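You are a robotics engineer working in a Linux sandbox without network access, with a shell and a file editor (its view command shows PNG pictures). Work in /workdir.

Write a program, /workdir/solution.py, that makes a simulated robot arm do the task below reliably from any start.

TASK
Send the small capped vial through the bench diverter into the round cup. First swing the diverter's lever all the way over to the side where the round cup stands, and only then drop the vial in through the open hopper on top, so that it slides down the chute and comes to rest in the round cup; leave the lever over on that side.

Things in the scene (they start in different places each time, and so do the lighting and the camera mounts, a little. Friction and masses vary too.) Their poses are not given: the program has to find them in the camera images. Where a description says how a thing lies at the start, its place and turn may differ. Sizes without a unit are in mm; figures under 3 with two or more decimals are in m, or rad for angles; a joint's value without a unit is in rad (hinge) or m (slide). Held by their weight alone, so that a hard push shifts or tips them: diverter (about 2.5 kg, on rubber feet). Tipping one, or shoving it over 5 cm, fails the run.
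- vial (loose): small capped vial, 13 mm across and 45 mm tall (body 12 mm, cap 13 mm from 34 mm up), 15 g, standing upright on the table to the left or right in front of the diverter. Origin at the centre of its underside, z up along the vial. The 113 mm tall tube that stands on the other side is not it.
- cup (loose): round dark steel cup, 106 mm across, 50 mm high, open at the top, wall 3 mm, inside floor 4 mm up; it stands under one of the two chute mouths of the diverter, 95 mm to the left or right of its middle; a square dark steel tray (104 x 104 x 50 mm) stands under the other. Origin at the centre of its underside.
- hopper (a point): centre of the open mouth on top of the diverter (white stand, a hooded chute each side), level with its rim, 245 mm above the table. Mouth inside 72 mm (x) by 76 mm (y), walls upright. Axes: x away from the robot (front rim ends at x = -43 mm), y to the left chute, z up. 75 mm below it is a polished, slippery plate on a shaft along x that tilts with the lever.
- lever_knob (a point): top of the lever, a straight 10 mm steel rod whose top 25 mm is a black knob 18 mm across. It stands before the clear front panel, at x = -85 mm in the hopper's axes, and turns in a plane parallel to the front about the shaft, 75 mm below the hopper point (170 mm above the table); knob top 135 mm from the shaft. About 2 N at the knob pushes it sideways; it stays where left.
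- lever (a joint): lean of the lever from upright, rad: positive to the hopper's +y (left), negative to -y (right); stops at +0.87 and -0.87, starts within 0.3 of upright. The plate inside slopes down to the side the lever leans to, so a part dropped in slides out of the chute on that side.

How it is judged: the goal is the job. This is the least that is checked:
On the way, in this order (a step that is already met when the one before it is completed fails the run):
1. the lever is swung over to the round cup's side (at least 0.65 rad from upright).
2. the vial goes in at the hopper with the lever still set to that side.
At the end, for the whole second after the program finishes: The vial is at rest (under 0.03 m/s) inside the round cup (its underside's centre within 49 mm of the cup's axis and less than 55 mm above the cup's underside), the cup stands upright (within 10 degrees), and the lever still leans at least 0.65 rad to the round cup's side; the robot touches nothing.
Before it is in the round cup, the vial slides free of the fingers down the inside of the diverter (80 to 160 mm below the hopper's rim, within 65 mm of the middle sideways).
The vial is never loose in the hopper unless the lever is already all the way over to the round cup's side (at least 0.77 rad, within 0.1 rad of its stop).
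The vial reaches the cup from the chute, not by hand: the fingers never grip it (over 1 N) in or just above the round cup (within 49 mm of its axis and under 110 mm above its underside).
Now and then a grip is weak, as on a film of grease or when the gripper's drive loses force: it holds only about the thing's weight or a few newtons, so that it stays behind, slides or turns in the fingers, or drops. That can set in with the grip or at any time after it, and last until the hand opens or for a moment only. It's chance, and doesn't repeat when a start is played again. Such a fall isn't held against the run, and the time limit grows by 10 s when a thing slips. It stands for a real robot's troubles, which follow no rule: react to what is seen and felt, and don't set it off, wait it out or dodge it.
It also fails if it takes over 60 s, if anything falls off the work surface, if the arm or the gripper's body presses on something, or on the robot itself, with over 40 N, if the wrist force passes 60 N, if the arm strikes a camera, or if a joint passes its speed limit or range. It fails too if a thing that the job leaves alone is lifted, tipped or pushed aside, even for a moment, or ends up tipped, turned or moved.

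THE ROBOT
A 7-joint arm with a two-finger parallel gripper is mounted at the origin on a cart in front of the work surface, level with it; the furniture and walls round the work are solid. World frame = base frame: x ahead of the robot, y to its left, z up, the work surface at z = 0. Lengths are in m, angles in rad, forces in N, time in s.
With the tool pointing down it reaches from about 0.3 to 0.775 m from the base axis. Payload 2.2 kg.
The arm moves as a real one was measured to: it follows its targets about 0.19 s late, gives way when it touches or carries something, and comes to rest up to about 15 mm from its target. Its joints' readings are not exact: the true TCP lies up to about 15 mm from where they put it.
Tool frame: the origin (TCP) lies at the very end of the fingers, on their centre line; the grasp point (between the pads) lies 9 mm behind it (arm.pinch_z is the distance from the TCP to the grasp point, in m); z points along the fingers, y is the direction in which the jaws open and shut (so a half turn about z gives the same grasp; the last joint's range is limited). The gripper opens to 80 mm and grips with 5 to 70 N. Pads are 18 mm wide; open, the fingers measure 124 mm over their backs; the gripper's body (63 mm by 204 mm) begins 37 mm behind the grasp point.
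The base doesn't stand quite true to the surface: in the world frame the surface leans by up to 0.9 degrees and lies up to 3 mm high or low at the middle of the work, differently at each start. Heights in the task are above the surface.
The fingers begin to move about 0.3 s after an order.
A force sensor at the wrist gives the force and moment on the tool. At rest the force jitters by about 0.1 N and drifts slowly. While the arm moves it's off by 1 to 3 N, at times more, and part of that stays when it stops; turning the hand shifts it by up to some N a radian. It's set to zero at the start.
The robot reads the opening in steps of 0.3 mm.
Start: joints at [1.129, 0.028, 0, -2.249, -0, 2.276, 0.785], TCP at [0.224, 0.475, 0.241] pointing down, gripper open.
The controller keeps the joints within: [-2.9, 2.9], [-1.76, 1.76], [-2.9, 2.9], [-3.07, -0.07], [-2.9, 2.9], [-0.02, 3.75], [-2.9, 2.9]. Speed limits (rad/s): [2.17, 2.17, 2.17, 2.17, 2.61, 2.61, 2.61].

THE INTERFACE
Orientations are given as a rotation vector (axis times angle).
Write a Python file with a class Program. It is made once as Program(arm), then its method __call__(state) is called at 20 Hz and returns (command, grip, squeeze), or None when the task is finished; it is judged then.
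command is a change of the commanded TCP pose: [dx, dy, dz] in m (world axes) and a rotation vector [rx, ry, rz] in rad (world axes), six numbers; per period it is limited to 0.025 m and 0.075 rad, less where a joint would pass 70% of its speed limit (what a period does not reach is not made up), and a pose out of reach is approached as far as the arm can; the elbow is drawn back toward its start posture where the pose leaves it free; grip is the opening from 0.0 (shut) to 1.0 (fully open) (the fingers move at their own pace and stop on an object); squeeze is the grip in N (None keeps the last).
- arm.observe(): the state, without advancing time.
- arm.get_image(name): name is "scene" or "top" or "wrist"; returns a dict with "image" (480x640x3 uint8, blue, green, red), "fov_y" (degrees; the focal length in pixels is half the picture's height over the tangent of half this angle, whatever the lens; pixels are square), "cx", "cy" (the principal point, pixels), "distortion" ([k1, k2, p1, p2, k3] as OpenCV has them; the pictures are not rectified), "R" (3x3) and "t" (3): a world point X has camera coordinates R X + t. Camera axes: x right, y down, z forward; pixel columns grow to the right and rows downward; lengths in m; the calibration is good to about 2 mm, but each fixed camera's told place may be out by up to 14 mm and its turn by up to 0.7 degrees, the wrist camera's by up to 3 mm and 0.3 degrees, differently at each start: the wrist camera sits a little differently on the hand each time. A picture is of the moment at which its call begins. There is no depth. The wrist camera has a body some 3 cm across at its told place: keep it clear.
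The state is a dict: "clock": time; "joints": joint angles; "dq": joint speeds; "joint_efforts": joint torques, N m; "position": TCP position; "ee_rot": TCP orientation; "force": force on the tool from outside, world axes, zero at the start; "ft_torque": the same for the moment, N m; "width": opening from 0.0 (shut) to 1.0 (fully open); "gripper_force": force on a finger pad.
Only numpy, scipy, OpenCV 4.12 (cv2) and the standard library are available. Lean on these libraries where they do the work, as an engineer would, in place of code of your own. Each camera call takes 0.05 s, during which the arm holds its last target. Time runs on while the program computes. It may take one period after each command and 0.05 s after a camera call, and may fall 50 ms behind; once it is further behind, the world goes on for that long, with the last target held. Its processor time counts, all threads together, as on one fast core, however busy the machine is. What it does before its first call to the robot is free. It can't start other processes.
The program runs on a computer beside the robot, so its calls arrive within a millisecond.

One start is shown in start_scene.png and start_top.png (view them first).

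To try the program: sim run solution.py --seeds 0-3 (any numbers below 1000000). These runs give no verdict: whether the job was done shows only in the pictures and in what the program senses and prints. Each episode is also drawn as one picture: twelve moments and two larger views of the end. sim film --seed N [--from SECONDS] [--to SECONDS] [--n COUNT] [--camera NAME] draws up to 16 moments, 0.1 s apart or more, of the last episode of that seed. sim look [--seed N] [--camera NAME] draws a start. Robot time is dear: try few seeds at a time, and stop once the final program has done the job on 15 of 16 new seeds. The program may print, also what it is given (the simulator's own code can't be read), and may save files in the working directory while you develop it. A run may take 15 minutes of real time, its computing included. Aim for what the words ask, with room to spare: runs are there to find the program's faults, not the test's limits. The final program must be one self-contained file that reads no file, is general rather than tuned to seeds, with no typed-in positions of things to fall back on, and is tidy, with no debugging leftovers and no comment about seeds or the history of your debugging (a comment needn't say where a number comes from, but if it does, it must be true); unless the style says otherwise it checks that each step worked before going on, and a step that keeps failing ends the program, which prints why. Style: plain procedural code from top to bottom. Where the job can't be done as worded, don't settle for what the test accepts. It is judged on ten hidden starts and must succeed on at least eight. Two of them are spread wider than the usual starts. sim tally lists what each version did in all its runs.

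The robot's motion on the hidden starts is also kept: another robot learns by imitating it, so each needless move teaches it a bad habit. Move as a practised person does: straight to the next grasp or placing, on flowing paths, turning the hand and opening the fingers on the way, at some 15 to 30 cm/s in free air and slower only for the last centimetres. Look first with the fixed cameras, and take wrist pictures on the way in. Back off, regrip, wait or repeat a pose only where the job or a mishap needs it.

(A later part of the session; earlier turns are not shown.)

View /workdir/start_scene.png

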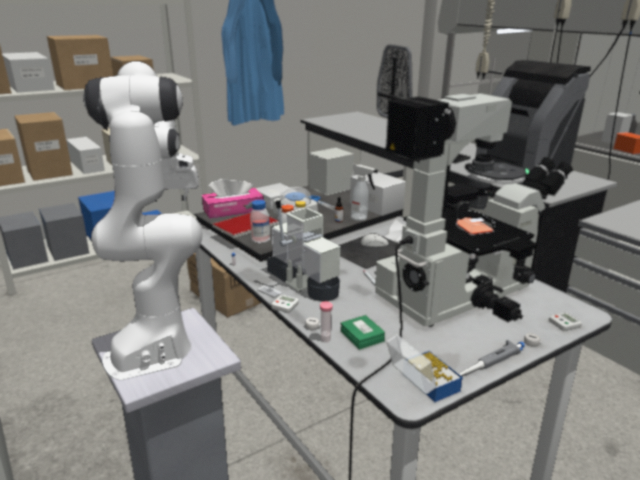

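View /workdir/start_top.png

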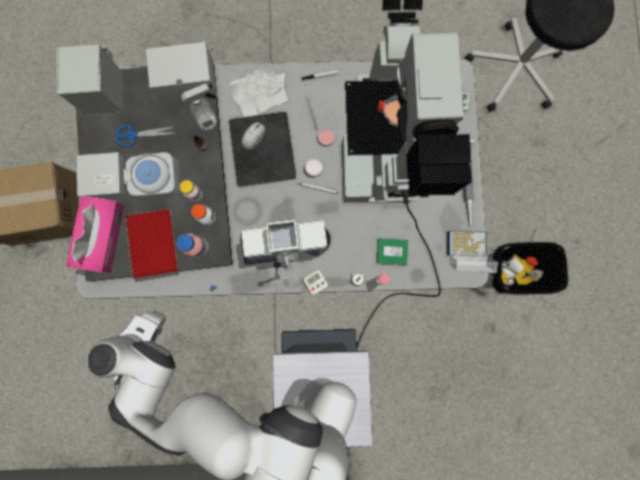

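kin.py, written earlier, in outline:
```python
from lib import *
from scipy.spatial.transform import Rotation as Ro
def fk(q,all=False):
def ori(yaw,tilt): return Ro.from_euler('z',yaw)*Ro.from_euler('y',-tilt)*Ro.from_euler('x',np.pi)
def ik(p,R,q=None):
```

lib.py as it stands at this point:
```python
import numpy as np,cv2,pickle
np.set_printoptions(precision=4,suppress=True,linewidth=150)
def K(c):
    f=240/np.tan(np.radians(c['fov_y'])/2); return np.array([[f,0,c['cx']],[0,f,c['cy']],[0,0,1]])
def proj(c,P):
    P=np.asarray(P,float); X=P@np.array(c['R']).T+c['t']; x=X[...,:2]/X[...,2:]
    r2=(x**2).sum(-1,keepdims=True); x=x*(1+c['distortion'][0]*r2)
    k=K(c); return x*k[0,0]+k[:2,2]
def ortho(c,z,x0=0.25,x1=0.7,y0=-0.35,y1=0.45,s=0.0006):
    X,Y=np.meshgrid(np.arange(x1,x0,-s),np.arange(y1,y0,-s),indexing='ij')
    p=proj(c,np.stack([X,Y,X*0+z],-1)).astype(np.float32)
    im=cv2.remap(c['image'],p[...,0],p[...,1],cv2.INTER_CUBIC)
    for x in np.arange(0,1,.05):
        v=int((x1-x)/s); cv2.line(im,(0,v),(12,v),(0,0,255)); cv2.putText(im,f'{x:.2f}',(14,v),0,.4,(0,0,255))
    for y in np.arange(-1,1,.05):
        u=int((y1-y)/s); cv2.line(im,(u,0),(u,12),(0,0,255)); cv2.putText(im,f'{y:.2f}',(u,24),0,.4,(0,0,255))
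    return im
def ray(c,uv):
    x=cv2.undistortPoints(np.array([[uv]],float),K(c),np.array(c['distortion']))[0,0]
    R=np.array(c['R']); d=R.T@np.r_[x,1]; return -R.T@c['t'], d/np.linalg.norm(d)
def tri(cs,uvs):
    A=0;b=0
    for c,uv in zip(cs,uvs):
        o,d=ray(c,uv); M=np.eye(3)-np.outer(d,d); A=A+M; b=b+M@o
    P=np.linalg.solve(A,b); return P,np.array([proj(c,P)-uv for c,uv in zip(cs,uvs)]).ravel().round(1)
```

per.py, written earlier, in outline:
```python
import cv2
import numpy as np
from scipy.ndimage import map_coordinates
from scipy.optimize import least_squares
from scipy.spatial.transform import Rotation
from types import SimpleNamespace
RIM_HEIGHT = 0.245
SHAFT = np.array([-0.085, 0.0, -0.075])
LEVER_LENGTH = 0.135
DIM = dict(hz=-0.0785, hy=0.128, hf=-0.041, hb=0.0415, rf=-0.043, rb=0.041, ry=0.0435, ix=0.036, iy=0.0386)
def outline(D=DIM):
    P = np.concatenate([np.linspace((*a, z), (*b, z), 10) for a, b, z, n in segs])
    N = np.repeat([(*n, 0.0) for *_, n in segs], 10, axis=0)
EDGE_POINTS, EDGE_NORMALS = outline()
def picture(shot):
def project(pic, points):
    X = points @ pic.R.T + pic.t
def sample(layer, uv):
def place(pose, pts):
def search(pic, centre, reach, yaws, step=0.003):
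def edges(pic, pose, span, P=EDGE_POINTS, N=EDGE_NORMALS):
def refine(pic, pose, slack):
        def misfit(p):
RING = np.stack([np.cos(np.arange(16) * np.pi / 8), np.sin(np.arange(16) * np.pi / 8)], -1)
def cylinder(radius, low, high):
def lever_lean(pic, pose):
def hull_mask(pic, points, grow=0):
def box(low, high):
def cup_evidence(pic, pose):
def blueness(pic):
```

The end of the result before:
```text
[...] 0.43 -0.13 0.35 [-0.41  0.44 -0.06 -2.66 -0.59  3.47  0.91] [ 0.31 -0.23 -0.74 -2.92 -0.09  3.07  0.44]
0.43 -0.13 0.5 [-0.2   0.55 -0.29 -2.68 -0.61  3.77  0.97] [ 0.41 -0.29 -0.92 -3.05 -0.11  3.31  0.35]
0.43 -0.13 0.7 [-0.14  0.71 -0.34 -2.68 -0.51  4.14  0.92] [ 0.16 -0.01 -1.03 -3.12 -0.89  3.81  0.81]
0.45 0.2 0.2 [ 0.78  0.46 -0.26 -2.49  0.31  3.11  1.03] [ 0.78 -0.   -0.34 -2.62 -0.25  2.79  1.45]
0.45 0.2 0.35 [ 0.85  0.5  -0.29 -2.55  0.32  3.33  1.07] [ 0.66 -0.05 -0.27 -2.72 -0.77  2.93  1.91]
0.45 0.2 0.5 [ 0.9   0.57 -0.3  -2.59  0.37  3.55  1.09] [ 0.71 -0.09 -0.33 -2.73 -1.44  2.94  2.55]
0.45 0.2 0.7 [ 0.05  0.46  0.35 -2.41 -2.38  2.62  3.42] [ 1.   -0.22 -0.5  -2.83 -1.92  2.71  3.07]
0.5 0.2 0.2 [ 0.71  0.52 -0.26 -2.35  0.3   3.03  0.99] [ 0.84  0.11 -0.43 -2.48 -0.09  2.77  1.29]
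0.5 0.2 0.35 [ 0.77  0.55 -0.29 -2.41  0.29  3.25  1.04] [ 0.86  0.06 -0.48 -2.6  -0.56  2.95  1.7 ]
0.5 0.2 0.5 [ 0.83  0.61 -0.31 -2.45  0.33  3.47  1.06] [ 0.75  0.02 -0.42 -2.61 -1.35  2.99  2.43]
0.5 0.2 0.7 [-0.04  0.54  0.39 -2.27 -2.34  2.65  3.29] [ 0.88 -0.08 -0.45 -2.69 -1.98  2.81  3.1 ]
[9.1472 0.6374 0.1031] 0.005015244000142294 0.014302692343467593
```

```bash
cd /workdir; cat > t3.py <<'E'
from kin import *
d,log,ims=pickle.load(open('data/sv0.pkl','rb'))
cv2.imwrite('a.png',np.hstack([cv2.resize(np.clip(ims[i][0]['image'][310:480,220:400]*1.6,0,255).astype('uint8'),None,fx=5,fy=5,interpolation=cv2.INTER_CUBIC) for i in (9,6)]))
def step(q,p,R,ns,lam=0.02,it=3):
    for i in range(it):
        T,Ts=fk(q,True);J=np.array([np.r_[np.cross(t[:3,2],T[:3,3]-t[:3,3]),t[:3,2]] for t in Ts]).T
        e=np.r_[p-T[:3,3],(R*Ro.from_matrix(T[:3,:3]).inv()).as_rotvec()];Ji=J.T@np.linalg.inv(J@J.T+lam**2*np.eye(6))
        q=q+Ji@e+((np.eye(7)-np.linalg.pinv(J)@J)@(Q0-q)*ns if i==0 else 0)
    return q
if __name__=='__main__':
  for ns in (0,.005,.01,.02,.05,.1,.3):
    q=Q0.copy();Q=[]
    for st,p,r in log: q=step(q,p,Ro.from_rotvec(r),ns);Q.append(q)
    Q=np.array(Q);M=np.array([l[0]['joints'] for l in log]);print(ns,np.std(Q[:-4]-M[4:],0))
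  print(tri([d['top'],ims[1][0],ims[2][0]],[(189.5,234),(164,109),(110,131)]))
E
python3 t3.py
```

View /workdir/a.png

```text
0 [0.1456 0.0695 0.1398 0.0389 0.1358 0.0336 0.0865]
0.005 [0.1101 0.0599 0.1082 0.0382 0.1045 0.0256 0.0656]
0.01 [0.0926 0.057  0.0929 0.0377 0.0918 0.0229 0.0584]
0.02 [0.0851 0.0562 0.0874 0.0372 0.0908 0.0224 0.0609]
0.05 [0.1034 0.0565 0.1068 0.037  0.1137 0.0264 0.0801]
0.1 [0.1174 0.0548 0.1218 0.0377 0.1309 0.0303 0.0931]
0.3 [0.1238 0.0517 0.1297 0.0389 0.1426 0.0343 0.1022]
(array([0.4977, 0.3658, 0.245 ]), array([ 0.4, -0.7,  2.7,  2.3, -4.7,  0.5]))
```

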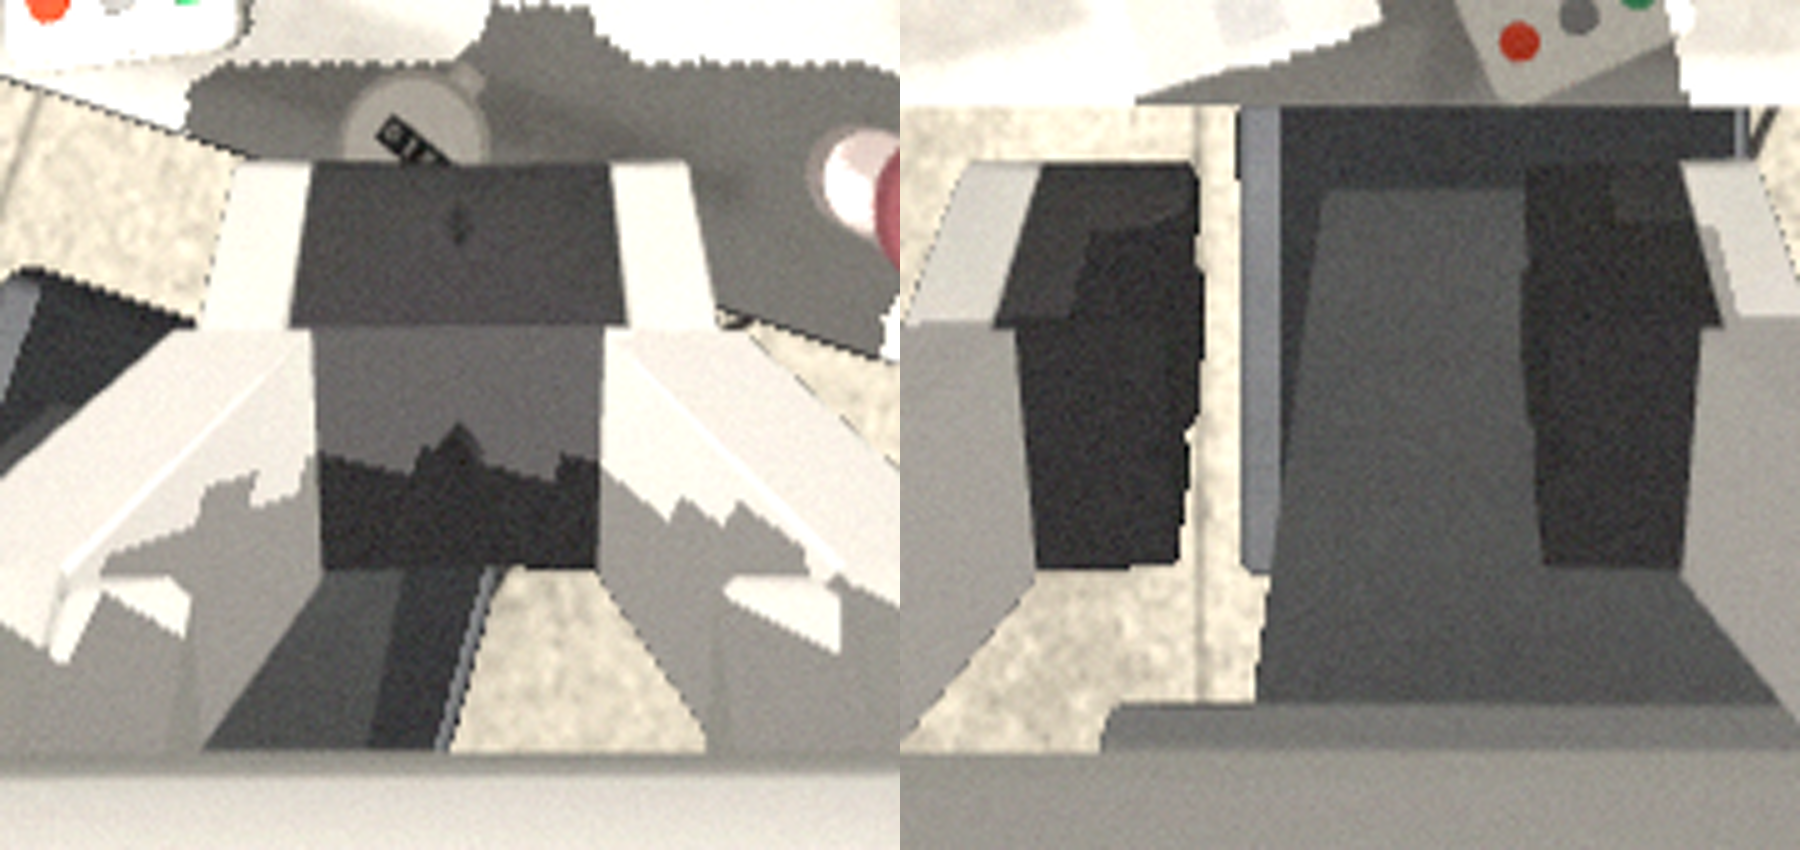

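```bash
cd /workdir; cat > t4.py <<'E'
from lib import *;from per import *
d,log,ims=pickle.load(open('data/sv0.pkl','rb'))
print(tri([d['top'],ims[1][0],ims[2][0],d['scene']],[(189.5,233.5),(163,108),(109,131),(180+(975-720)/3,180+(625-540)/3)]))
print(tri([d['top'],d['scene']],[(189.5,233.5),(180+(975-720)/3,180+(625-540)/3)]))
out=[]
for c,(x,y,w,h,s) in [(ims[1][0],(100,40,200,160,4)),(ims[4][0],(0,120,200,160,4)),(d['scene'],(230,190,80,64,10)),(d['top'],(165,205,80,64,10))]:
    pic=picture(c);im=cv2.resize(pic.image[y:y+h,x:x+w],None,fx=s,fy=s,interpolation=cv2.INTER_CUBIC)
    for r,z in [(.033,.03),(.033,.14),(.022,.2),(.022,.24)]:
        for u in project(pic,cylinder(r,z,z)+[.5,.37,0]): cv2.circle(im,tuple(((u-(x,y)+.5)*s).astype(int)),2,(0,255,0) if z in(.03,.2) else (0,255,255),-1)
    out.append(im)
cv2.imwrite('a.png',np.vstack([np.hstack(out[:2]),np.hstack(out[2:])]))
E
python3 t4.py
```

View /workdir/a.png

```text
(array([0.5099, 0.3917, 0.1892]), array([-2.8, -2.3,  3.7, 13.2,  6.4, 10.9,  3.3, -1.9]))
(array([0.4994, 0.3869, 0.1848]), array([-0.8,  1.3,  1.3,  0.1]))
```

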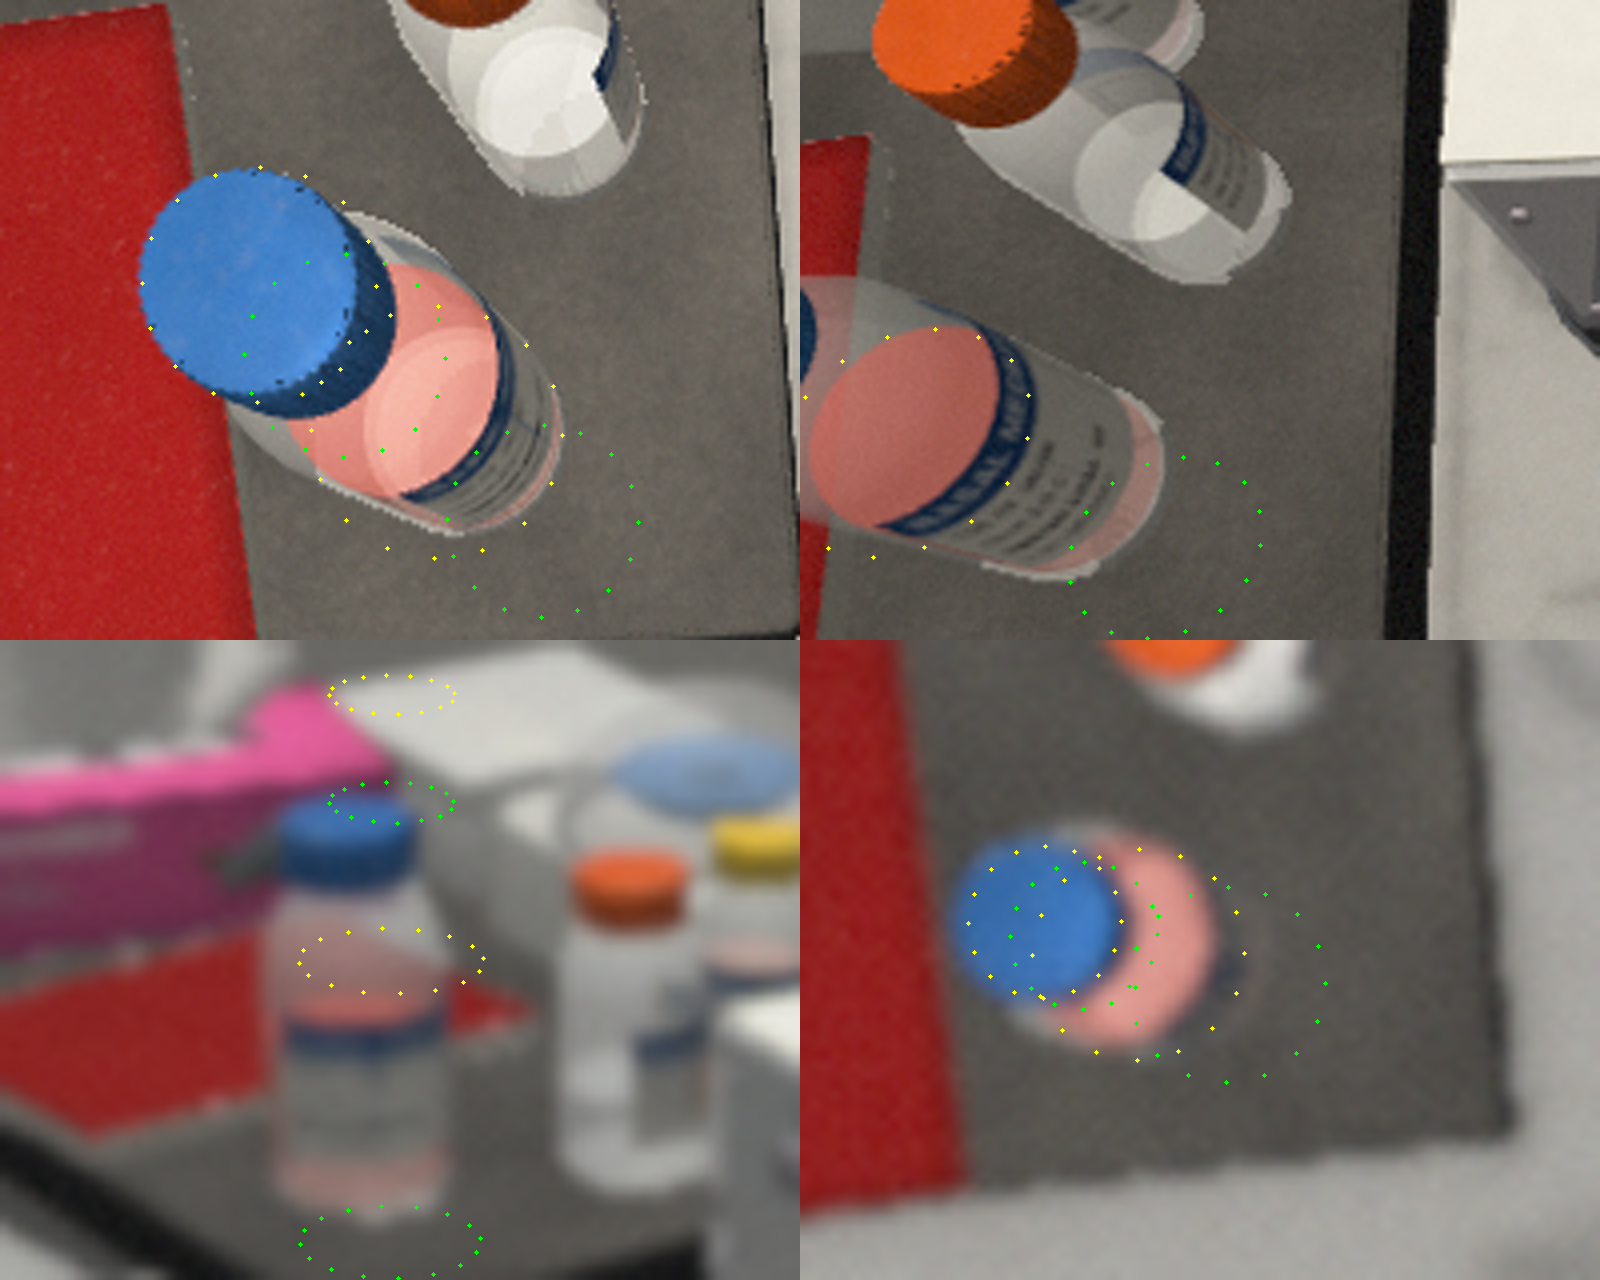

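```bash
cd /workdir; cat > solution.py <<'E'
"""Swing the diverter's lever to the round cup's side, then drop the vial into the hopper.

The top camera gives the layout; wrist pictures taken on the way in correct it. Hand poses are
(x, y, z, heading, tilt, roll); tilt leans the hand back, away from where its camera is.
The diverter's pose is that of the hopper point: (x, y, z, rotation vector).
"""
from itertools import product
from types import SimpleNamespace

import cv2
import numpy as np
from scipy.interpolate import BSpline
from scipy.ndimage import map_coordinates
from scipy.optimize import least_squares
from scipy.spatial.transform import Rotation

# The things, in m and rad. Points of the diverter are in the hopper's axes.
RIM_HEIGHT = 0.245
HOOD_TOP = -0.0785
SHAFT = np.array([-0.085, 0.0, -0.075])
LEVER_LENGTH, KNOB_LENGTH, KNOB_RADIUS = 0.135, 0.025, 0.009
LEVER_STOP, LEVER_OVER = 0.87, 0.81
CUP_OFFSET = 0.095
CAP_RADIUS, CAP_HALF_LENGTH, CAP_HEIGHT = 0.0065, 0.0055, 0.0395
TUBE_HEIGHT, BOTTLE_HEIGHT = 0.113, 0.195
DIVERTER_BOXES = np.array([
    [(-0.043, -0.045, -0.245), (0.043, 0.045, 0.0)],       # hopper
    [(-0.043, -0.130, -0.245), (0.043, 0.130, HOOD_TOP)],  # hoods
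    [(-0.055, -0.150, -0.245), (0.055, 0.150, -0.195)],    # cup and tray
    [(-0.080, -0.035, -0.245), (0.000, 0.035, -0.065)]])   # stand and shaft

# The robot.
PERIOD = 0.05
PINCH = 0.0088
FINGER_THICKNESS = 0.0145
OPENING = 0.080
JAW_GAP = 0.036
SQUEEZE = 20.0
CRUISE, ACCELERATION, TURN_RATE = 0.28, 0.8, 0.9
TRIES = 4

UP = np.array([0.0, 0.0, 1.0])
RING = np.array([(np.cos(a), np.sin(a)) for a in np.arange(16) * np.pi / 8])


class Failure(Exception):
    """A step cannot be done; the message says why."""


# ---------------------------------------------------------------- geometry

def place(pose, points):
    """World coordinates of points given in the hopper's axes."""
    return np.asarray(points) @ Rotation.from_rotvec(pose[3:]).as_matrix().T + pose[:3]


def unplace(pose, points):
    return (points - pose[:3]) @ Rotation.from_rotvec(pose[3:]).as_matrix()


def attitude(hand):
    """Orientation of one hand pose, or of each of several."""
    return Rotation.from_euler("ZYX", np.asarray(hand)[..., 3:6] * [1, -1, 1] + [0, 0, np.pi])


def hand_pose(state):
    down = Rotation.from_rotvec(state["ee_rot"]) * Rotation.from_euler("x", np.pi)
    return np.r_[state["position"], down.as_euler("ZYX") * [1, -1, 1]]


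def backed_off(hand, distance):
    return hand - np.r_[attitude(hand).apply([0, 0, distance]), 0, 0, 0]


def cylinder(radius, low, high):
    return np.array([(*(radius * d), z) for z in (low, high) for d in RING])


def box(low, high):
    return np.array(list(product(*zip(low, high))))


def white_edges():
    """Points on the edges of the rim and hoods, ten to an edge, with normals toward the white."""
    edges = [((x, -0.034, 0), (x, 0.034, 0), (n, 0, 0))
             for x, n in ((-0.043, 1), (-0.036, -1), (0.036, 1), (0.041, -1))]
    for s in (1, -1):
        edges += [((-0.031, s * 0.0386, 0), (0.031, s * 0.0386, 0), (0, s, 0)),
                  ((-0.032, s * 0.128, HOOD_TOP), (0.035, s * 0.128, HOOD_TOP), (0, -s, 0)),
                  ((-0.041, s * 0.055, HOOD_TOP), (-0.041, s * 0.122, HOOD_TOP), (1, 0, 0)),
                  ((0.0415, s * 0.055, HOOD_TOP), (0.0415, s * 0.122, HOOD_TOP), (-1, 0, 0))]
    points = np.array([np.linspace(a, b, 10) for a, b, _ in edges])
    return points, np.array([n for _, _, n in edges], float)


EDGE_POINTS, EDGE_NORMALS = white_edges()


# ---------------------------------------------------------------- pictures

def look(robot, camera):
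    shot = robot.arm.get_image(camera)
    focal = shot["image"].shape[0] / 2 / np.tan(np.radians(shot["fov_y"]) / 2)
    R, t = np.array(shot["R"]), np.array(shot["t"])
    colour = cv2.GaussianBlur(shot["image"].astype(np.float32), (0, 0), 0.7)
    grey = cv2.cvtColor(colour, cv2.COLOR_BGR2GRAY)
    blue, red = colour[..., 0], colour[..., 2]
    return SimpleNamespace(
        colour=colour, grey=grey, tone=np.log(grey + 10), blue=(blue - red) / (blue + red + 20),
        R=R, t=t, eye=-R.T @ t, focal=focal, lens=np.array(shot["distortion"], float),
        K=np.array([[focal, 0, shot["cx"]], [0, focal, shot["cy"]], [0, 0, 1]]))


def project(pic, points):
    """Pixels of world points; of the lens's distortion only the first term matters."""
    seen = points @ pic.R.T + pic.t
    flat = seen[..., :2] / np.maximum(seen[..., 2:], 1e-3)
    radial = 1 + pic.lens[0] * np.minimum((flat * flat).sum(-1, keepdims=True), 2.0)
    return flat * radial * pic.focal + pic.K[:2, 2]


def unproject(pic, pixel, height):
    """The point at a given height that a pixel shows."""
    flat = cv2.undistortPoints(np.array([[pixel]], float), pic.K, pic.lens)[0, 0]
    ray = pic.R.T @ np.r_[flat, 1]
    return pic.eye + ray * (height - pic.eye[2]) / ray[2]


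def sample(layer, pixels):
    return map_coordinates(layer, [pixels[..., 1], pixels[..., 0]], order=1, cval=np.nan)


def silhouette(pic, points):
    mask = np.zeros(pic.grey.shape, np.uint8)
    hull = cv2.convexHull(np.rint(project(pic, points) * 16).astype(np.int32))
    return cv2.fillConvexPoly(mask, hull, 1, shift=4) > 0


def search_diverter(pic, centre, reach, yaws):
    """The pose, on a coarse grid round centre, at which the white edges match best."""
    step = 0.003
    n, margin = int(reach / step), int(0.145 / step)
    size = 2 * n + 1
    axis = np.arange(-n - margin, n + margin + 1) * step
    slopes = {}
    for z in (0.0, HOOD_TOP):
        grid = np.stack(np.meshgrid(axis, axis, [z], indexing="ij"), -1)[:, :, 0] + centre
        plan = cv2.GaussianBlur(sample(pic.tone, project(pic, grid)), (5, 5), 0.9)
        slopes[z] = np.nan_to_num(np.gradient(plan))
    scores = np.zeros((len(yaws), size, size), np.float32)
    for score, yaw in zip(scores, yaws):
        turn = Rotation.from_rotvec(yaw * UP)
        for points, (nx, ny, _) in zip(EDGE_POINTS, turn.apply(EDGE_NORMALS).tolist()):
            gx, gy = slopes[points[0, 2]]
            rise = np.tanh((gx * nx + gy * ny) / 0.06)
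            for i, j in np.rint(turn.apply(points)[:, :2] / step).astype(int) + margin:
                score += rise[i:i + size, j:j + size]
    k, i, j = np.unravel_index(scores.argmax(), scores.shape)
    return np.r_[centre + [(i - n) * step, (j - n) * step, 0], yaws[k] * UP]


def fit_diverter(pic, pose, prior, slack):
    """Refine a pose on the white edges. Also gives the share of the edge points that fit."""
    points, inward = EDGE_POINTS.reshape(-1, 3), np.repeat(EDGE_NORMALS, 10, axis=0)
    for span in (6.0, 3.5, 2.5):
        pixels = project(pic, place(pose, points))
        along = project(pic, place(pose, points + 1e-3 * np.cross(inward, UP))) - pixels
        across = along[:, ::-1] * [-1, 1] / np.linalg.norm(along, axis=1, keepdims=True)
        across *= np.sign(((project(pic, place(pose, points + 1e-3 * inward)) - pixels) * across)
                          .sum(1, keepdims=True))
        lines = pixels[:, None] + np.arange(-span, span + 0.1, 0.25)[:, None] * across[:, None]
        light, dark = (sample(pic.grey, lines + d * across[:, None]) for d in (0.75, -0.75))
        rise = np.nan_to_num((light - dark) / (light + 10).mean(1, keepdims=True))
        peak = rise.argmax(1)
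        good = (rise.max(1) > 0.04) & (peak > 0) & (peak < rise.shape[1] - 1)
        found = lines[good, peak[good]]

        def misfit(p):
            off = ((project(pic, place(p, points[good])) - found) * across[good]).sum(1)
            return np.r_[off, (p - prior) / slack]

        fit = least_squares(misfit, pose, loss="soft_l1", f_scale=0.6, x_scale=0.01, max_nfev=8)
        pose = fit.x
    return pose, (abs(fit.fun[:-6]) < 1.2).sum() / len(points)


def measure_lean(pic, pose):
    """The lean at which the knob's outline holds the blackest patch, and how clear that is."""
    leans = np.arange(-0.96, 0.961, 0.01)
    turns = Rotation.from_rotvec(np.outer(leans, [1, 0, 0])).as_matrix()
    gap = max(0.002, 1.6 * np.linalg.norm(pic.eye - pose[:3]) / pic.focal)
    tones = []
    for grow in (-gap, gap):
        knob = cylinder(KNOB_RADIUS + grow, LEVER_LENGTH - KNOB_LENGTH - grow, LEVER_LENGTH + grow)
        pixels = project(pic, place(pose, knob @ turns + SHAFT))
        outline = np.take_along_axis(pixels, (pixels @ RING.T).argmax(1)[..., None], 1)
        tones.append(sample(pic.tone, outline))
    inside, outside = tones
    light = np.percentile(pic.tone[::8, ::8], 70)
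    score = np.nan_to_num(np.minimum(outside - inside, 1.0) + 0.7 * (light - inside)).mean(1)
    return leans[score.argmax()], score.max()


def cup_evidence(pic, pose):
    """Positive if the round cup is on the left: only the square tray has dark front corners."""
    hoods = silhouette(pic, place(pose, box((-0.043, -0.13, -0.19), (0.043, 0.13, HOOD_TOP))))
    tones = []
    for side in (1, -1):
        foot = [0, side * CUP_OFFSET, -RIM_HEIGHT]
        tray = silhouette(pic, place(pose, box((-0.051, -0.051, 0), (0, 0.051, 0.05)) + foot))
        cup = silhouette(pic, place(pose, cylinder(0.055, 0, 0.05) + foot))
        corners = pic.tone[tray & ~cup & ~hoods]
        if corners.size < 10:
            return 0.0
        tones.append(np.median(corners))
    return float(tones[0] - tones[1])


def spot_cap(pic, pose, height):
    """The clearest blue spot of the cap's size on the bench round the diverter, or None."""
    x, y = np.meshgrid(np.arange(-0.33, 0.12, 0.002), np.arange(-0.5, 0.5, 0.002), indexing="ij")
    grid = place(pose, np.stack([x, y, np.full_like(x, height - RIM_HEIGHT)], -1))
    plan = cv2.GaussianBlur(np.nan_to_num(sample(pic.blue, project(pic, grid))), (0, 0), 1.6)
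    ring = cv2.circle(np.zeros((21, 21), np.uint8), (10, 10), 10, 1, 1)
    spots = plan - cv2.dilate(plan, ring)
    best = np.unravel_index(spots.argmax(), spots.shape)
    return grid[best] if spots[best] > 0.08 else None


def measure_cap(pic, guess, axis, reach):
    """Fit the cap's outline within reach of a guess. Gives (centre, misfit in pixels) or None."""
    scale = pic.focal / np.linalg.norm(guess - pic.eye)
    expected = project(pic, guess)
    _, labels, stats, centres = cv2.connectedComponentsWithStats((pic.blue > 0.2).astype(np.uint8))
    size = stats[:, cv2.CC_STAT_AREA] / (np.pi * (CAP_RADIUS * scale) ** 2)
    distance = np.where((size > 0.5) & (size < 2.6), np.linalg.norm(centres - expected, axis=1), np.inf)
    k = distance.argmin()
    if distance[k] > reach * scale:
        return None
    rows, columns = np.nonzero(labels == k)
    outline = (np.c_[columns, rows] @ RING.T).max(0) + 0.3
    turn, _ = Rotation.align_vectors([axis], [UP])
    cap = turn.apply(cylinder(CAP_RADIUS, -CAP_HALF_LENGTH, CAP_HALF_LENGTH))

    def misfit(centre):
        off = (project(pic, cap + centre) @ RING.T).max(0) - outline
        return np.r_[off, (centre[2] - guess[2]) / 0.003]

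    fit = least_squares(misfit, unproject(pic, centres[k], guess[2]), x_scale=0.01, max_nfev=8)
    return fit.x, np.sqrt(np.mean(fit.fun[:-1] ** 2))


def find_glassware(pic):
    """Bottles and tubes, known by their round coloured caps, as (x, y, height, radius)."""
    green, red = pic.colour[..., 1], pic.colour[..., 2]
    kinds = ((pic.blue > 0.25, BOTTLE_HEIGHT, 0.038), ((red - green) / (red + green + 20) > 0.14, TUBE_HEIGHT, 0.02))
    columns = []
    for mask, height, radius in kinds:
        for contour in cv2.findContours(mask.astype(np.uint8), cv2.RETR_EXTERNAL, cv2.CHAIN_APPROX_NONE)[0]:
            centre, size = cv2.minEnclosingCircle(contour)
            if 4 < size < 12 and cv2.contourArea(contour) > 0.55 * np.pi * size ** 2:
                columns.append((*unproject(pic, centre, height), radius))
    return columns


def survey(robot):
    """The layout as the top camera shows it."""
    pic = look(robot, "top")
    reachable = np.array([0.55, 0.0, RIM_HEIGHT])
    pose = search_diverter(pic, reachable, 0.24, np.arange(-0.55, 0.56, 0.05))
    pose, share = fit_diverter(pic, pose, pose, [0.1, 0.1, 0.001, 0.001, 0.001, 1])
    if share < 0.4:
        raise Failure("the diverter is not to be seen")
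    cap = spot_cap(pic, pose, CAP_HEIGHT)
    if cap is None:
        raise Failure("the vial is not to be seen")
    return SimpleNamespace(
        diverter=pose, lean=np.clip(measure_lean(pic, pose)[0], -0.35, 0.35), cup=cup_evidence(pic, pose),
        cap=cap, vial_axis=UP, glassware=find_glassware(pic), closely_seen=False)


def update_diverter(scene, pic):
    """Correct the diverter's pose from a wrist picture; False if it shows too little of it."""
    old = scene.diverter
    reach = 0.015 if scene.closely_seen else 0.045
    pose = search_diverter(pic, old[:3], reach, old[5] + np.arange(-0.06, 0.061, 0.03))
    pose, share = fit_diverter(pic, pose, old, [0.02, 0.02, 0.005, 0.008, 0.008, 0.05])
    if share < 0.35:
        return False
    shift = pose[:3] - old[:3]
    scene.diverter, scene.cap, scene.closely_seen = pose, scene.cap + shift, True
    scene.glassware = [(x + shift[0], y + shift[1], *size) for x, y, *size in scene.glassware]
    return True


# ---------------------------------------------------------------- planning

def hand_points():
    """Points on the gripper's body, the wrist and the camera, in the tool's axes."""
    body = product((-0.0315, 0.0315), np.linspace(-0.102, 0.102, 9), (-0.046, -0.078, -0.11))
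    ends = product((0.0,), (-0.102, 0.102), (-0.046, -0.078, -0.11))
    boss = product((-0.025, 0.025), (0.06, 0.09), (-0.135, -0.16))
    wrist = [(*(0.05 * d), z) for d in RING[::2] for z in np.arange(-0.31, -0.12, 0.03)]
    camera = box((0.0585, -0.014, -0.107), (0.0905, 0.018, -0.075))
    return np.vstack([list(body), list(ends), list(boss), wrist, camera])


HAND_POINTS = hand_points()
FINGER_POINTS = np.array(list(product((-0.009, 0.009), (-0.032, -0.016, 0, 0.016, 0.032), (0, -0.022))))


def clearance(scene, hands, hanging=0.0):
    """For each hand pose, the gap between the hand (with what hangs from it) and the things."""
    tips = np.vstack([FINGER_POINTS, attitude(hands[0]).inv().apply(-hanging * UP)])
    points = np.vstack([HAND_POINTS, tips]) @ attitude(hands).as_matrix().transpose(0, 2, 1) + hands[:, None, :3]
    local = unplace(scene.diverter, points)
    gaps = [np.linalg.norm(local - np.clip(local, low, high), axis=-1) for low, high in DIVERTER_BOXES]
    rod = np.array([0, np.sin(scene.lean), np.cos(scene.lean)])
    nearest = SHAFT + np.clip((local - SHAFT) @ rod, 0, LEVER_LENGTH - 0.004)[..., None] * rod
    gaps.append(np.linalg.norm(local - nearest, axis=-1) - KNOB_RADIUS)
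    for x, y, height, radius in scene.glassware:
        if np.hypot(x - hands[:, 0], y - hands[:, 1]).min() < 0.22:
            beside = np.hypot(points[..., 0] - x, points[..., 1] - y) - radius
            gaps.append(np.maximum(beside, points[..., 2] - height))
    over_clutter = local[:, :len(HAND_POINTS), 2].min(1) + RIM_HEIGHT - 0.025
    return np.minimum(np.min(gaps, axis=(0, 2)), over_clutter)


def strain(hands):
    """A cost that grows as the elbow or the wrist nears the end of its range, or the wrist twists."""
    upper, fore, shoulder = 0.3266, 0.3928, 0.333 * UP
    fingers = attitude(hands).apply(UP)
    outward = hands[:, :3] * [1, 1, 0] / np.linalg.norm(hands[:, :2], axis=1, keepdims=True)
    pitch = np.arctan2((fingers * outward).sum(1), -fingers[:, 2])
    wrist = hands[:, :3] - 0.219 * fingers - 0.088 * (outward * np.cos(pitch)[:, None] + np.outer(np.sin(pitch), UP))
    span = np.linalg.norm(wrist - shoulder, axis=1)
    forearm = np.arcsin((shoulder - wrist)[:, 2] / span) + np.arccos(
        np.clip((fore ** 2 + span ** 2 - upper ** 2) / (2 * fore * span), -1, 1))
    bend = np.pi / 2 + forearm + 0.212 + pitch
    twist = np.cross(outward, fingers)[:, 2] * np.clip((bend - 2.4) / 0.5, 0, 1)
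    return (np.maximum(0.235 - span, 0) / 0.01) ** 2 + (np.maximum(bend - 3.5, 0) / 0.07) ** 2 + (twist / 0.1) ** 2


def awkwardness(scene, hands, hanging=0.0):
    return (np.maximum(0.03 - clearance(scene, hands, hanging), 0) / 0.007) ** 2 + strain(hands)


def spline_weights(count, at):
    """Weights of a route's control points at parameters from 0 to 1."""
    knots = np.r_[0, 0, np.linspace(0, 1, count - 1), 1, 1]
    return BSpline.design_matrix(np.atleast_1d(at), knots, 2).toarray()


def best_route(scene, route, options, hanging=0.0):
    """Of a family of routes, the option that is shortest while leaving room."""
    def cost(option):
        points = route(*option)
        hands = (spline_weights(len(points), np.linspace(0, 1, 24)) @ points)[:, :6]
        steps = np.linalg.norm(np.diff(hands[:, :3], axis=0), axis=1)
        return steps @ (1 + awkwardness(scene, hands, hanging)[1:])

    option = min(options, key=cost)
    return lambda: route(*option)


def grasp_pose(scene, heading, tilt):
    hand = np.r_[scene.cap - 0.003 * UP, heading, tilt, 0]
    return backed_off(hand, -PINCH)


def choose_grasp(scene, current):
    """Heading and tilt that leave room round the vial, with little turning."""
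    options = np.array(list(product(np.arange(-0.9, 0.91, 0.15), np.arange(0, 0.61, 0.075))))
    hands = np.array([backed_off(grasp_pose(scene, *o), d) for o in options for d in (0, 0.05, 0.11)])
    cost = awkwardness(scene, hands).reshape(-1, 3).mean(1) + ((options - current[3:5]) ** 2) @ [1.5, 3.0]
    best = cost.argmin()
    if clearance(scene, hands[3 * best:3 * best + 1])[0] < 0.004:
        raise Failure("there is no room for the hand round the vial")
    return options[best]


# ---------------------------------------------------------------- moving

def step_response(age):
    """The share of a step in its target that the arm has made after some time."""
    rate, damping, delay = 9.1, 0.64, 0.1
    phase, swing = rate * np.maximum(age - delay, 0), np.sqrt(1 - damping ** 2)
    return 1 - np.exp(-damping * phase) * (np.cos(swing * phase) + damping / swing * np.sin(swing * phase))


def drive(robot, target):
    """Send one period's command toward a hand pose, making up for the arm's standing error."""
    now = robot.state["clock"]
    to_come = sum((1 - step_response(now - when)) * step for when, step in robot.steps)
    shortfall = robot.sent - to_come - hand_pose(robot.state)
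    robot.trim = np.clip(robot.trim + (shortfall - robot.trim) * PERIOD / 0.35, -0.03, 0.03)
    step = target + robot.trim - robot.sent
    step /= max(1, np.linalg.norm(step[:3]) / 0.024, np.linalg.norm(step[3:]) / 0.065)
    turn = attitude(robot.sent + step) * attitude(robot.sent).inv()
    robot.target, robot.sent = target, robot.sent + step
    robot.steps = robot.steps[-25:] + [(robot.arm.observe()["clock"], step)]
    yield np.r_[step[:3], turn.as_rotvec()], robot.gap / OPENING, SQUEEZE


def schedule(points):
    """Times and spline parameters for a route whose rows are a hand pose and a speed limit."""
    at = np.linspace(0, 1, 160)
    path = spline_weights(len(points), at) @ points
    steps = np.diff(path, axis=0)
    length = np.maximum(np.linalg.norm(steps[:, :3], axis=1),
                        np.linalg.norm(steps[:, 3:6], axis=1) * CRUISE / TURN_RATE) + 1e-7
    curvature = np.linalg.norm(np.diff(steps[:, :3] / length[:, None], axis=0), axis=1) / length[1:]
    speed = np.r_[0, np.minimum(path[1:-1, 6], np.sqrt(ACCELERATION / (curvature + 1e-6))), 0]
    for i in range(len(length)):
        speed[i + 1] = min(speed[i + 1], np.sqrt(speed[i] ** 2 + 2 * ACCELERATION * length[i]))
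    for i in reversed(range(len(length))):
        speed[i] = min(speed[i], np.sqrt(speed[i + 1] ** 2 + 2 * ACCELERATION * length[i]))
    return np.r_[0, np.cumsum(2 * length / (speed[1:] + speed[:-1]))], at


def follow(robot, route, watch):
    """Move along route(), which may change as things are seen better.

    watch() is called every period; if it returns True the move is broken off and False returned.
    """
    points = route()
    times, at = schedule(points)
    start = robot.arm.observe()["clock"]
    elapsed = 0.0
    while elapsed < times[-1]:
        if watch():
            return False
        points += 0.35 * (route() - points)
        elapsed = robot.arm.observe()["clock"] - start + PERIOD
        yield from drive(robot, (spline_weights(len(points), np.interp(elapsed, times, at)) @ points)[0, :6])
    return True


def hold(robot, goal, until, limit):
    """Stay at goal() until a condition is met; False if that takes over limit seconds."""
    deadline = robot.state["clock"] + limit
    while not until():
        if robot.state["clock"] > deadline:
            return False
        yield from drive(robot, goal())
    return True


def distance_to(robot, point):
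    return np.linalg.norm(robot.state["position"] - point[:3])


def jaw_gap(robot):
    return robot.state["width"] * OPENING


def picture_due(robot, interval):
    """True at most once in an interval, so that pictures do not hold up a move."""
    if robot.state["clock"] < robot.last_picture + interval:
        return False
    robot.last_picture = robot.state["clock"]
    return True


# ---------------------------------------------------------------- the steps

def cup_side(scene):
    return 1 if scene.cup > 0 else -1


def easy_tilt(scene):
    """A tilt that shows the hopper to the wrist camera without folding the arm too far."""
    return np.clip(0.2 + 2 * (scene.diverter[0] - 0.5), 0.15, 0.42)


def pushing_pose(scene, lean):
    """Hand pose whose shut fingers touch the knob when it leans so far toward the cup."""
    radius = LEVER_LENGTH - 0.014
    y = radius * np.sin(lean) - KNOB_RADIUS * np.cos(lean) - FINGER_THICKNESS
    z = radius * np.cos(lean) + KNOB_RADIUS * max(np.sin(lean), 0)
    point = place(scene.diverter, SHAFT + [-0.001, cup_side(scene) * y, z])
    return np.r_[point, scene.diverter[5], easy_tilt(scene), 0]


def shifted(scene, hand, offset):
    """A hand pose moved along the hopper's axes."""
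    return hand + np.r_[place(scene.diverter, offset) - scene.diverter[:3], 0, 0, 0]


def swing_lever(robot, scene):
    """Come down beside the knob and push it along its arc with the shut fingers."""
    start = robot.target
    robot.gap = 0.0

    def route():
        side = cup_side(scene)
        lean = side * scene.lean
        beside = pushing_pose(scene, lean - 0.17)
        above = shifted(scene, beside, [-0.03, -side * 0.004, 0.05])
        way_in = above + 0.45 * (start - above)
        way_in[2] = max(above[2] + 0.02, start[2])
        rows = [(start, CRUISE), (way_in, CRUISE), (above, 0.2), (beside, 0.1)]
        rows += [(pushing_pose(scene, a), 0.11) for a in np.linspace(lean, LEVER_STOP - 0.1, 6)]
        rows += [(pushing_pose(scene, LEVER_STOP), 0.03)]
        return np.array([(*hand, speed) for hand, speed in rows])

    def watch():
        local = unplace(scene.diverter, robot.state["position"])
        if local[2] > 0.068 and np.hypot(local[0], local[1]) < 0.23 and picture_due(robot, 0.28):
            pic = look(robot, "wrist")
            if update_diverter(scene, pic) and local[0] < SHAFT[0] - 0.02:
                scene.cup += 2 * cup_evidence(pic, scene.diverter)
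                lean, score = measure_lean(pic, scene.diverter)
                if score > 1.5:
                    scene.lean = lean
        return np.linalg.norm(robot.state["force"]) > 15

    if not (yield from follow(robot, route, watch)):
        raise Failure("the hand met something hard on its way to the lever's stop")
    end = pushing_pose(scene, LEVER_STOP)
    yield from hold(robot, lambda: end, lambda: distance_to(robot, end) < 0.004, 0.4)
    scene.lean = cup_side(scene) * LEVER_STOP


def reach_vial(robot, scene, grasp):
    """Leave the lever, check it on the way, and bring the open fingers round the vial."""
    start = robot.target
    side = cup_side(scene)
    checked = False

    def route(back, height):
        goal = grasp_pose(scene, *grasp)
        clear = shifted(scene, start, [-0.008, -side * 0.008, 0.016])
        away = shifted(scene, start, [-0.05 - back, -side * 0.008, 0.016])
        high = shifted(scene, backed_off(goal, height), [-back, 0, 0])
        rows = [(start, 0.15), (clear, CRUISE), (away, CRUISE), (high, CRUISE),
                (backed_off(goal, 0.055), 0.16), (backed_off(goal, 0.02), 0.08), (goal, 0.04)]
        return np.array([(*hand, speed) for hand, speed in rows])

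    def watch():
        nonlocal checked
        if not checked and distance_to(robot, start) > 0.03:
            checked = True
            robot.gap = JAW_GAP
            pic = look(robot, "wrist")
            update_diverter(scene, pic)
            lean, score = measure_lean(pic, scene.diverter)
            print("LEAN", lean, score)
            if score > 1.2 and side * lean < LEVER_OVER:
                scene.lean = lean
                return True
        elif checked and 0.015 < distance_to(robot, scene.cap) < 0.2 and picture_due(robot, 0.25):
            found = measure_cap(look(robot, "wrist"), scene.cap, scene.vial_axis, 0.03)
            print("CAP", found, distance_to(robot, scene.cap))
            if found and found[1] < 1.5:
                scene.cap = found[0]
        return False

    chosen = best_route(scene, route, list(product((0, 0.02, 0.04, 0.06), (0.12, 0.18))))
    if not (yield from follow(robot, chosen, watch)):
        return False
    goal = grasp_pose(scene, *grasp)
    yield from hold(robot, lambda: goal, lambda: distance_to(robot, goal) < 0.003, 0.8)
    return True


def grip_vial(robot):
    goal = robot.target
    robot.gap = 0.0
    yield from hold(robot, lambda: goal, lambda: jaw_gap(robot) < 0.016 and robot.state["gripper_force"] > 0.4 * SQUEEZE, 0.9)
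    return holding(robot)


def holding(robot):
    return jaw_gap(robot) > 0.007


def carry_to_hopper(robot, scene):
    start = robot.target

    def route(back, height, sideways):
        hand = np.r_[place(scene.diverter, [0, 0, 0.013]), scene.diverter[5], min(start[4], 0.45), 0]
        goal = backed_off(hand, -PINCH)
        high = shifted(scene, backed_off(start, height), [-back, 0, 0])
        local = unplace(scene.diverter, high[:3])
        front = shifted(scene, goal, [max(local[0], -0.12 - back), sideways * local[1], 0.075])
        rows = [(start, 0.15), (backed_off(start, 0.04), CRUISE), (high, CRUISE), (front, CRUISE),
                (shifted(scene, goal, [0, 0, 0.065]), 0.18), (goal, 0.06)]
        return np.array([(*hand, speed) for hand, speed in rows])

    def watch():
        local = unplace(scene.diverter, robot.state["position"])
        if local[2] > 0.03 and np.hypot(local[0], local[1]) < 0.16 and picture_due(robot, 0.35):
            update_diverter(scene, look(robot, "wrist"))
        return not holding(robot)

    chosen = best_route(scene, route, list(product((0, 0.03), (0.12, 0.2), (0.35, 0.7))), hanging=0.035)
    if not (yield from follow(robot, chosen, watch)):
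        return False
    goal = chosen()[-1, :6]
    yield from hold(robot, lambda: goal, lambda: distance_to(robot, goal) < 0.012, 0.8)
    return True


def release(robot, scene):
    goal = robot.target
    robot.gap = 0.03
    yield from hold(robot, lambda: goal, lambda: jaw_gap(robot) > 0.026, 1.0)
    up = shifted(scene, goal, [-0.02, 0, 0.06])
    rows = np.array([(*goal, 0.2), (*shifted(scene, goal, [0, 0, 0.03]), 0.2), (*up, 0.2)])
    yield from follow(robot, rows.copy, lambda: False)
    yield from hold(robot, lambda: up, lambda: distance_to(robot, up) < 0.008, 0.5)


def job(robot):
    scene = survey(robot)
    yield from swing_lever(robot, scene)
    grasp = choose_grasp(scene, robot.target)
    print("GRASP", grasp, scene.cup)
    if not (yield from reach_vial(robot, scene, grasp)):
        raise Failure("lever")
    if not (yield from grip_vial(robot)):
        raise Failure("grip")
    if not (yield from carry_to_hopper(robot, scene)):
        raise Failure("dropped")
    yield from release(robot, scene)


class Program:
    def __init__(self, arm):
        state = arm.observe()
        hand = hand_pose(state)
        self.robot = SimpleNamespace(arm=arm, state=state, target=hand, sent=hand, trim=np.zeros(6), steps=[],
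                                     gap=OPENING, last_picture=-np.inf)
        self.commands = job(self.robot)

    def __call__(self, state):
        self.robot.state = state
        try:
            return next(self.commands, None)
        except Failure as reason:
            print(f"Stopped: {reason}.")
            return None
E
cat > devtail.py <<'E'

# ---- development logging only
import pickle as _pk, os as _os
_L=dict(states=[],pics=[],scene=[]); _look=look; _survey=survey; _P=Program; _S=[]
np.set_printoptions(precision=4,suppress=True)
class _Arm:
    def __init__(s,a): s.a=a; s.observe=a.observe; s.pinch_z=a.pinch_z
    def get_image(s,n):
        st=s.a.observe(); im=s.a.get_image(n); _L['pics'].append((n,im,st,dict(vars(_S[0])) if _S else None)); return im
def survey(r):
    s=_survey(r); _S.append(s); return s
def _inspect(robot):
    scene=_S[0]; print('END at',robot.state['clock']); _L['end']=robot.state['clock']
    robot.arm.get_image('top'); robot.arm.get_image('wrist')
    if not INSPECT: return
    a=robot.target; s=cup_side(scene)
    if a[2]<0.27: return
    g=np.r_[place(scene.diverter,[-0.105,s*0.095,0.075]),scene.diverter[5],min(0.5,easy_tilt(scene)+.15),0]
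    m=(a+g)/2; m[2]=g[2]+.02
    rows=np.array([(*a,.28),(*m,.28),(*g,.28)])
    yield from follow(robot,rows.copy,lambda:False)
    yield from hold(robot,lambda:g,lambda:False,.2)
    robot.arm.get_image('wrist')
class Program(_P):
    def __init__(s,arm): super().__init__(_Arm(arm)); s.ins=None
    def __call__(s,st):
        c=None
        if s.ins is None:
            try: c=super().__call__(st)
            except Exception:
                import traceback; print(traceback.format_exc())
            if c is None: s.ins=_inspect(s.robot) if _S else iter(())
        if s.ins is not None:
            s.robot.state=st; c=next(s.ins,None)
        f=s.commands.gi_yieldfrom
        _L['states'].append((st,s.robot.target,s.robot.sent,s.robot.gap,f.__name__ if f else '',dict(vars(_S[0])) if _S else None))
        if c is None:
            k=0
            while _os.path.exists(f'data/r{k}.pkl'): k+=1
            _pk.dump(_L,open(f'data/r{k}.pkl','wb')); print('log',k)
        return c
E
cat > mk.sh <<'E'
(cat solution.py; echo "INSPECT=${INSPECT:-1}"; cat devtail.py; cat ${1:-/dev/null}) > dev.py
E
cat > fake.py <<'E'
"""offline kinematic dry run of the motion plans on random layouts (no vision)"""
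import sys,numpy as np,solution as S,time
from kin import fk,Q0; from t3 import step
from types import SimpleNamespace as NS
from scipy.spatial.transform import Rotation as Ro
S.print=lambda *a:None
def run(seed,verbose=False):
    g=np.random.default_rng(seed)
    while 1:
        d=np.array([g.uniform(.49,.62),g.uniform(-.04,.13),.245,0,0,g.uniform(-.2,.2)])
        s=g.choice([1,-1]);cap=np.array([g.uniform(.375,.51),s*g.uniform(.12,.36),.0395]);l=S.unplace(d,cap)
        if l[0]<-.082 and abs(l[1])>.07 and not(cap[0]>.43 and cap[1]>.26) and not (cap[0]>.41 and cap[1]<-.17) and cap[1]*s>.12+.05*(s>0): break
    sc=NS(diverter=d,lean=g.uniform(-.3,.3),cup=g.choice([1.,-1.]),cap=cap,vial_axis=S.UP,glassware=[(.51,.39,.195,.038),(.39,-s*g.uniform(.2,.3),.113,.02)],closely_seen=True)
    lean0=sc.lean
    T=fk(Q0);st=dict(clock=0.,position=T[:3,3],ee_rot=Ro.from_matrix(T[:3,:3]).as_rotvec(),force=np.zeros(3),width=1.,gripper_force=0.)
    S.survey=lambda r:sc;S.look=lambda r,c:None;S.update_diverter=lambda *a:True;S.cup_evidence=lambda *a:0;S.measure_lean=lambda *a:(sc.lean,2);S.measure_cap=lambda *a:(sc.cap,0)
    if hasattr(S,'confirm_gone'): S.confirm_gone=lambda *a:None
    P=S.Program(NS(observe=lambda:st));r=P.robot;h0=r.sent.copy();hist=[];q=Q0.copy();Q=[];out={};H=[]
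    while 1:
        prev=r.sent;c=P(dict(st))
        if c is None:break
        ph=P.commands.gi_yieldfrom.__name__
        hist.append((st['clock'],r.sent-prev));st['clock']+=.05
        h=h0+sum(S.step_response(st['clock']-t)*d_ for t,d_ in hist);st['position']=h[:3];st['ee_rot']=S.attitude(h).as_rotvec()
        w=max(c[1],.16 if ph in('grip_vial','carry_to_hopper') else 0);st['width']+=np.clip(w-st['width'],-.06,.06);st['gripper_force']=20*(st['width']<.17)
        q=step(q,r.sent[:3],S.attitude(r.sent),.02,it=2);Q.append(q);H.append((ph,h))
    Q=np.array(Q);res=dict(t=st['clock'],q4=Q[:,3].min(),q6=Q[:,5].max(),q7=abs(Q[:,6]).max(),dq=abs(np.diff(Q,axis=0)).max()*20,done=float(ph=='release'))
    fp=S.FINGER_POINTS
    for p in('swing_lever','reach_vial','carry_to_hopper'):
        h=np.array([x for n,x in H if n==p])
        if not len(h):res[p]=-1;continue
        l=sc.lean
        if p=='swing_lever':
            sc.lean=lean0;S.FINGER_POINTS=fp*[1,.45,1];loc=S.unplace(d,h[:,:3]);k=np.nonzero(loc[:,0]>-.0885)[0][0];h=h[:k]
            h=h[:np.nonzero(h[:,2]>.304)[0][-1]]
        if p=='reach_vial': S.FINGER_POINTS=fp*[1,.45,1];h=h[np.linalg.norm(h[:,:3]-h[0,:3],axis=1)>.03]
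        if p=='carry_to_hopper': S.FINGER_POINTS=fp*[1,.65,1];h=h[np.linalg.norm(h[:,:2]-d[:2],axis=1)>.025]
        res[p]=S.clearance(sc,h,.03*(p=='carry_to_hopper')).min()*1000;sc.lean=l;S.FINGER_POINTS=fp
    gr=[x for n,x in H if n=='grip_vial']
    return res,(d[[0,1,5]],cap[:2],S.unplace(d,cap)[:2],sc.cup,gr[0][3:5] if gr else None)
if __name__=='__main__':
    from multiprocessing import Pool
    R=Pool(4).map(run,range(int(sys.argv[1])))
    for k,sg in dict(t=-1,q4=1,q6=-1,q7=-1,dq=-1,done=1,swing_lever=1,reach_vial=1,carry_to_hopper=1).items():
        v=np.array([r[0][k] for r in R]);print(k,np.percentile(v,[0,5,50,95,100]).round(2))
        for i in np.argsort(sg*v)[:2]:print('    ',i,v[i].round(2),*R[i][1])
E
OMP_NUM_THREADS=1 OPENBLAS_NUM_THREADS=1 python3 fake.py 160
```

```text
t [ 3.8   9.5  10.3  11.46 12.25]
     127 12.25 [ 0.6148  0.0984 -0.0928] [ 0.3814 -0.3402] [-0.1917 -0.4583] 1.0 [-0.15   0.075]
     126 12.05 [0.5962 0.1199 0.0122] [ 0.3919 -0.3071] [-0.2095 -0.4245] 1.0 [-0.15   0.075]
q4 [-3.02 -2.94 -2.8  -2.65 -2.56]
     70 -3.02 [ 0.517  -0.0395  0.1137] [ 0.4065 -0.1237] [-0.1193 -0.0711] -1.0 [0.15 0.45]
     25 -2.97 [ 0.5109 -0.0399 -0.1134] [ 0.3753 -0.1663] [-0.1205 -0.1409] 1.0 [-0.15  0.3 ]
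q6 [2.57 2.77 3.   3.51 3.68]
     106 3.68 [ 0.6177 -0.0331 -0.1509] [ 0.5052 -0.1533] [-0.0932 -0.1357] 1.0 [-0.15   0.525]
     101 3.6 [0.6127 0.0211 0.1139] [0.4147 0.3415] [-0.1602  0.3408] -1.0 [0.6   0.525]
q7 [0.8  0.95 1.35 2.73 3.11]
     108 3.11 [ 0.5519  0.1119 -0.0235] [0.4585 0.2479] [-0.0966  0.1337] 1.0 [-0.     0.525]
     78 2.9 [0.5445 0.1156 0.0072] [0.4253 0.2567] [-0.1182  0.142 ] -1.0 [0.3  0.45]
dq [ 0.61  0.76  2.11 12.21 19.75]
     77 19.75 [ 0.5405 -0.0203 -0.1258] [ 0.3852 -0.2143] [-0.1297 -0.2119] -1.0 [-0.45  0.3 ]
     38 19.29 [ 0.5986  0.0444 -0.0247] [ 0.4404 -0.1524] [-0.1532 -0.2007] -1.0 [-0.3    0.375]
done [0. 1. 1. 1. 1.]
     47 0.0 [ 0.5864  0.0881 -0.0139] [0.5055 0.197 ] [-0.0824  0.1077] 1.0 None
     94 0.0 [0.5212 0.0941 0.0888] [0.4195 0.1829] [-0.0934  0.0975] 1.0 None
swing_lever [22.52 23.27 26.76 30.89 32.17]
     158 22.52 [ 0.5043  0.0466 -0.1759] [0.385  0.1707] [-0.1392  0.1013] -1.0 [-0.     0.225]
     137 22.71 [ 0.6016  0.0068 -0.0292] [0.4381 0.2341] [-0.17    0.2225] -1.0 [0.4499 0.375 ]
reach_vial [-1.   11.23 26.59 28.58 29.04]
     47 -1.0 [ 0.5864  0.0881 -0.0139] [0.5055 0.197 ] [-0.0824  0.1077] 1.0 None
     94 -1.0 [0.5212 0.0941 0.0888] [0.4195 0.1829] [-0.0934  0.0975] 1.0 None
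carry_to_hopper [-1.    9.95 30.04 36.96 38.09]
     47 -1.0 [ 0.5864  0.0881 -0.0139] [0.5055 0.197 ] [-0.0824  0.1077] 1.0 None
     94 -1.0 [0.5212 0.0941 0.0888] [0.4195 0.1829] [-0.0934  0.0975] 1.0 None
```

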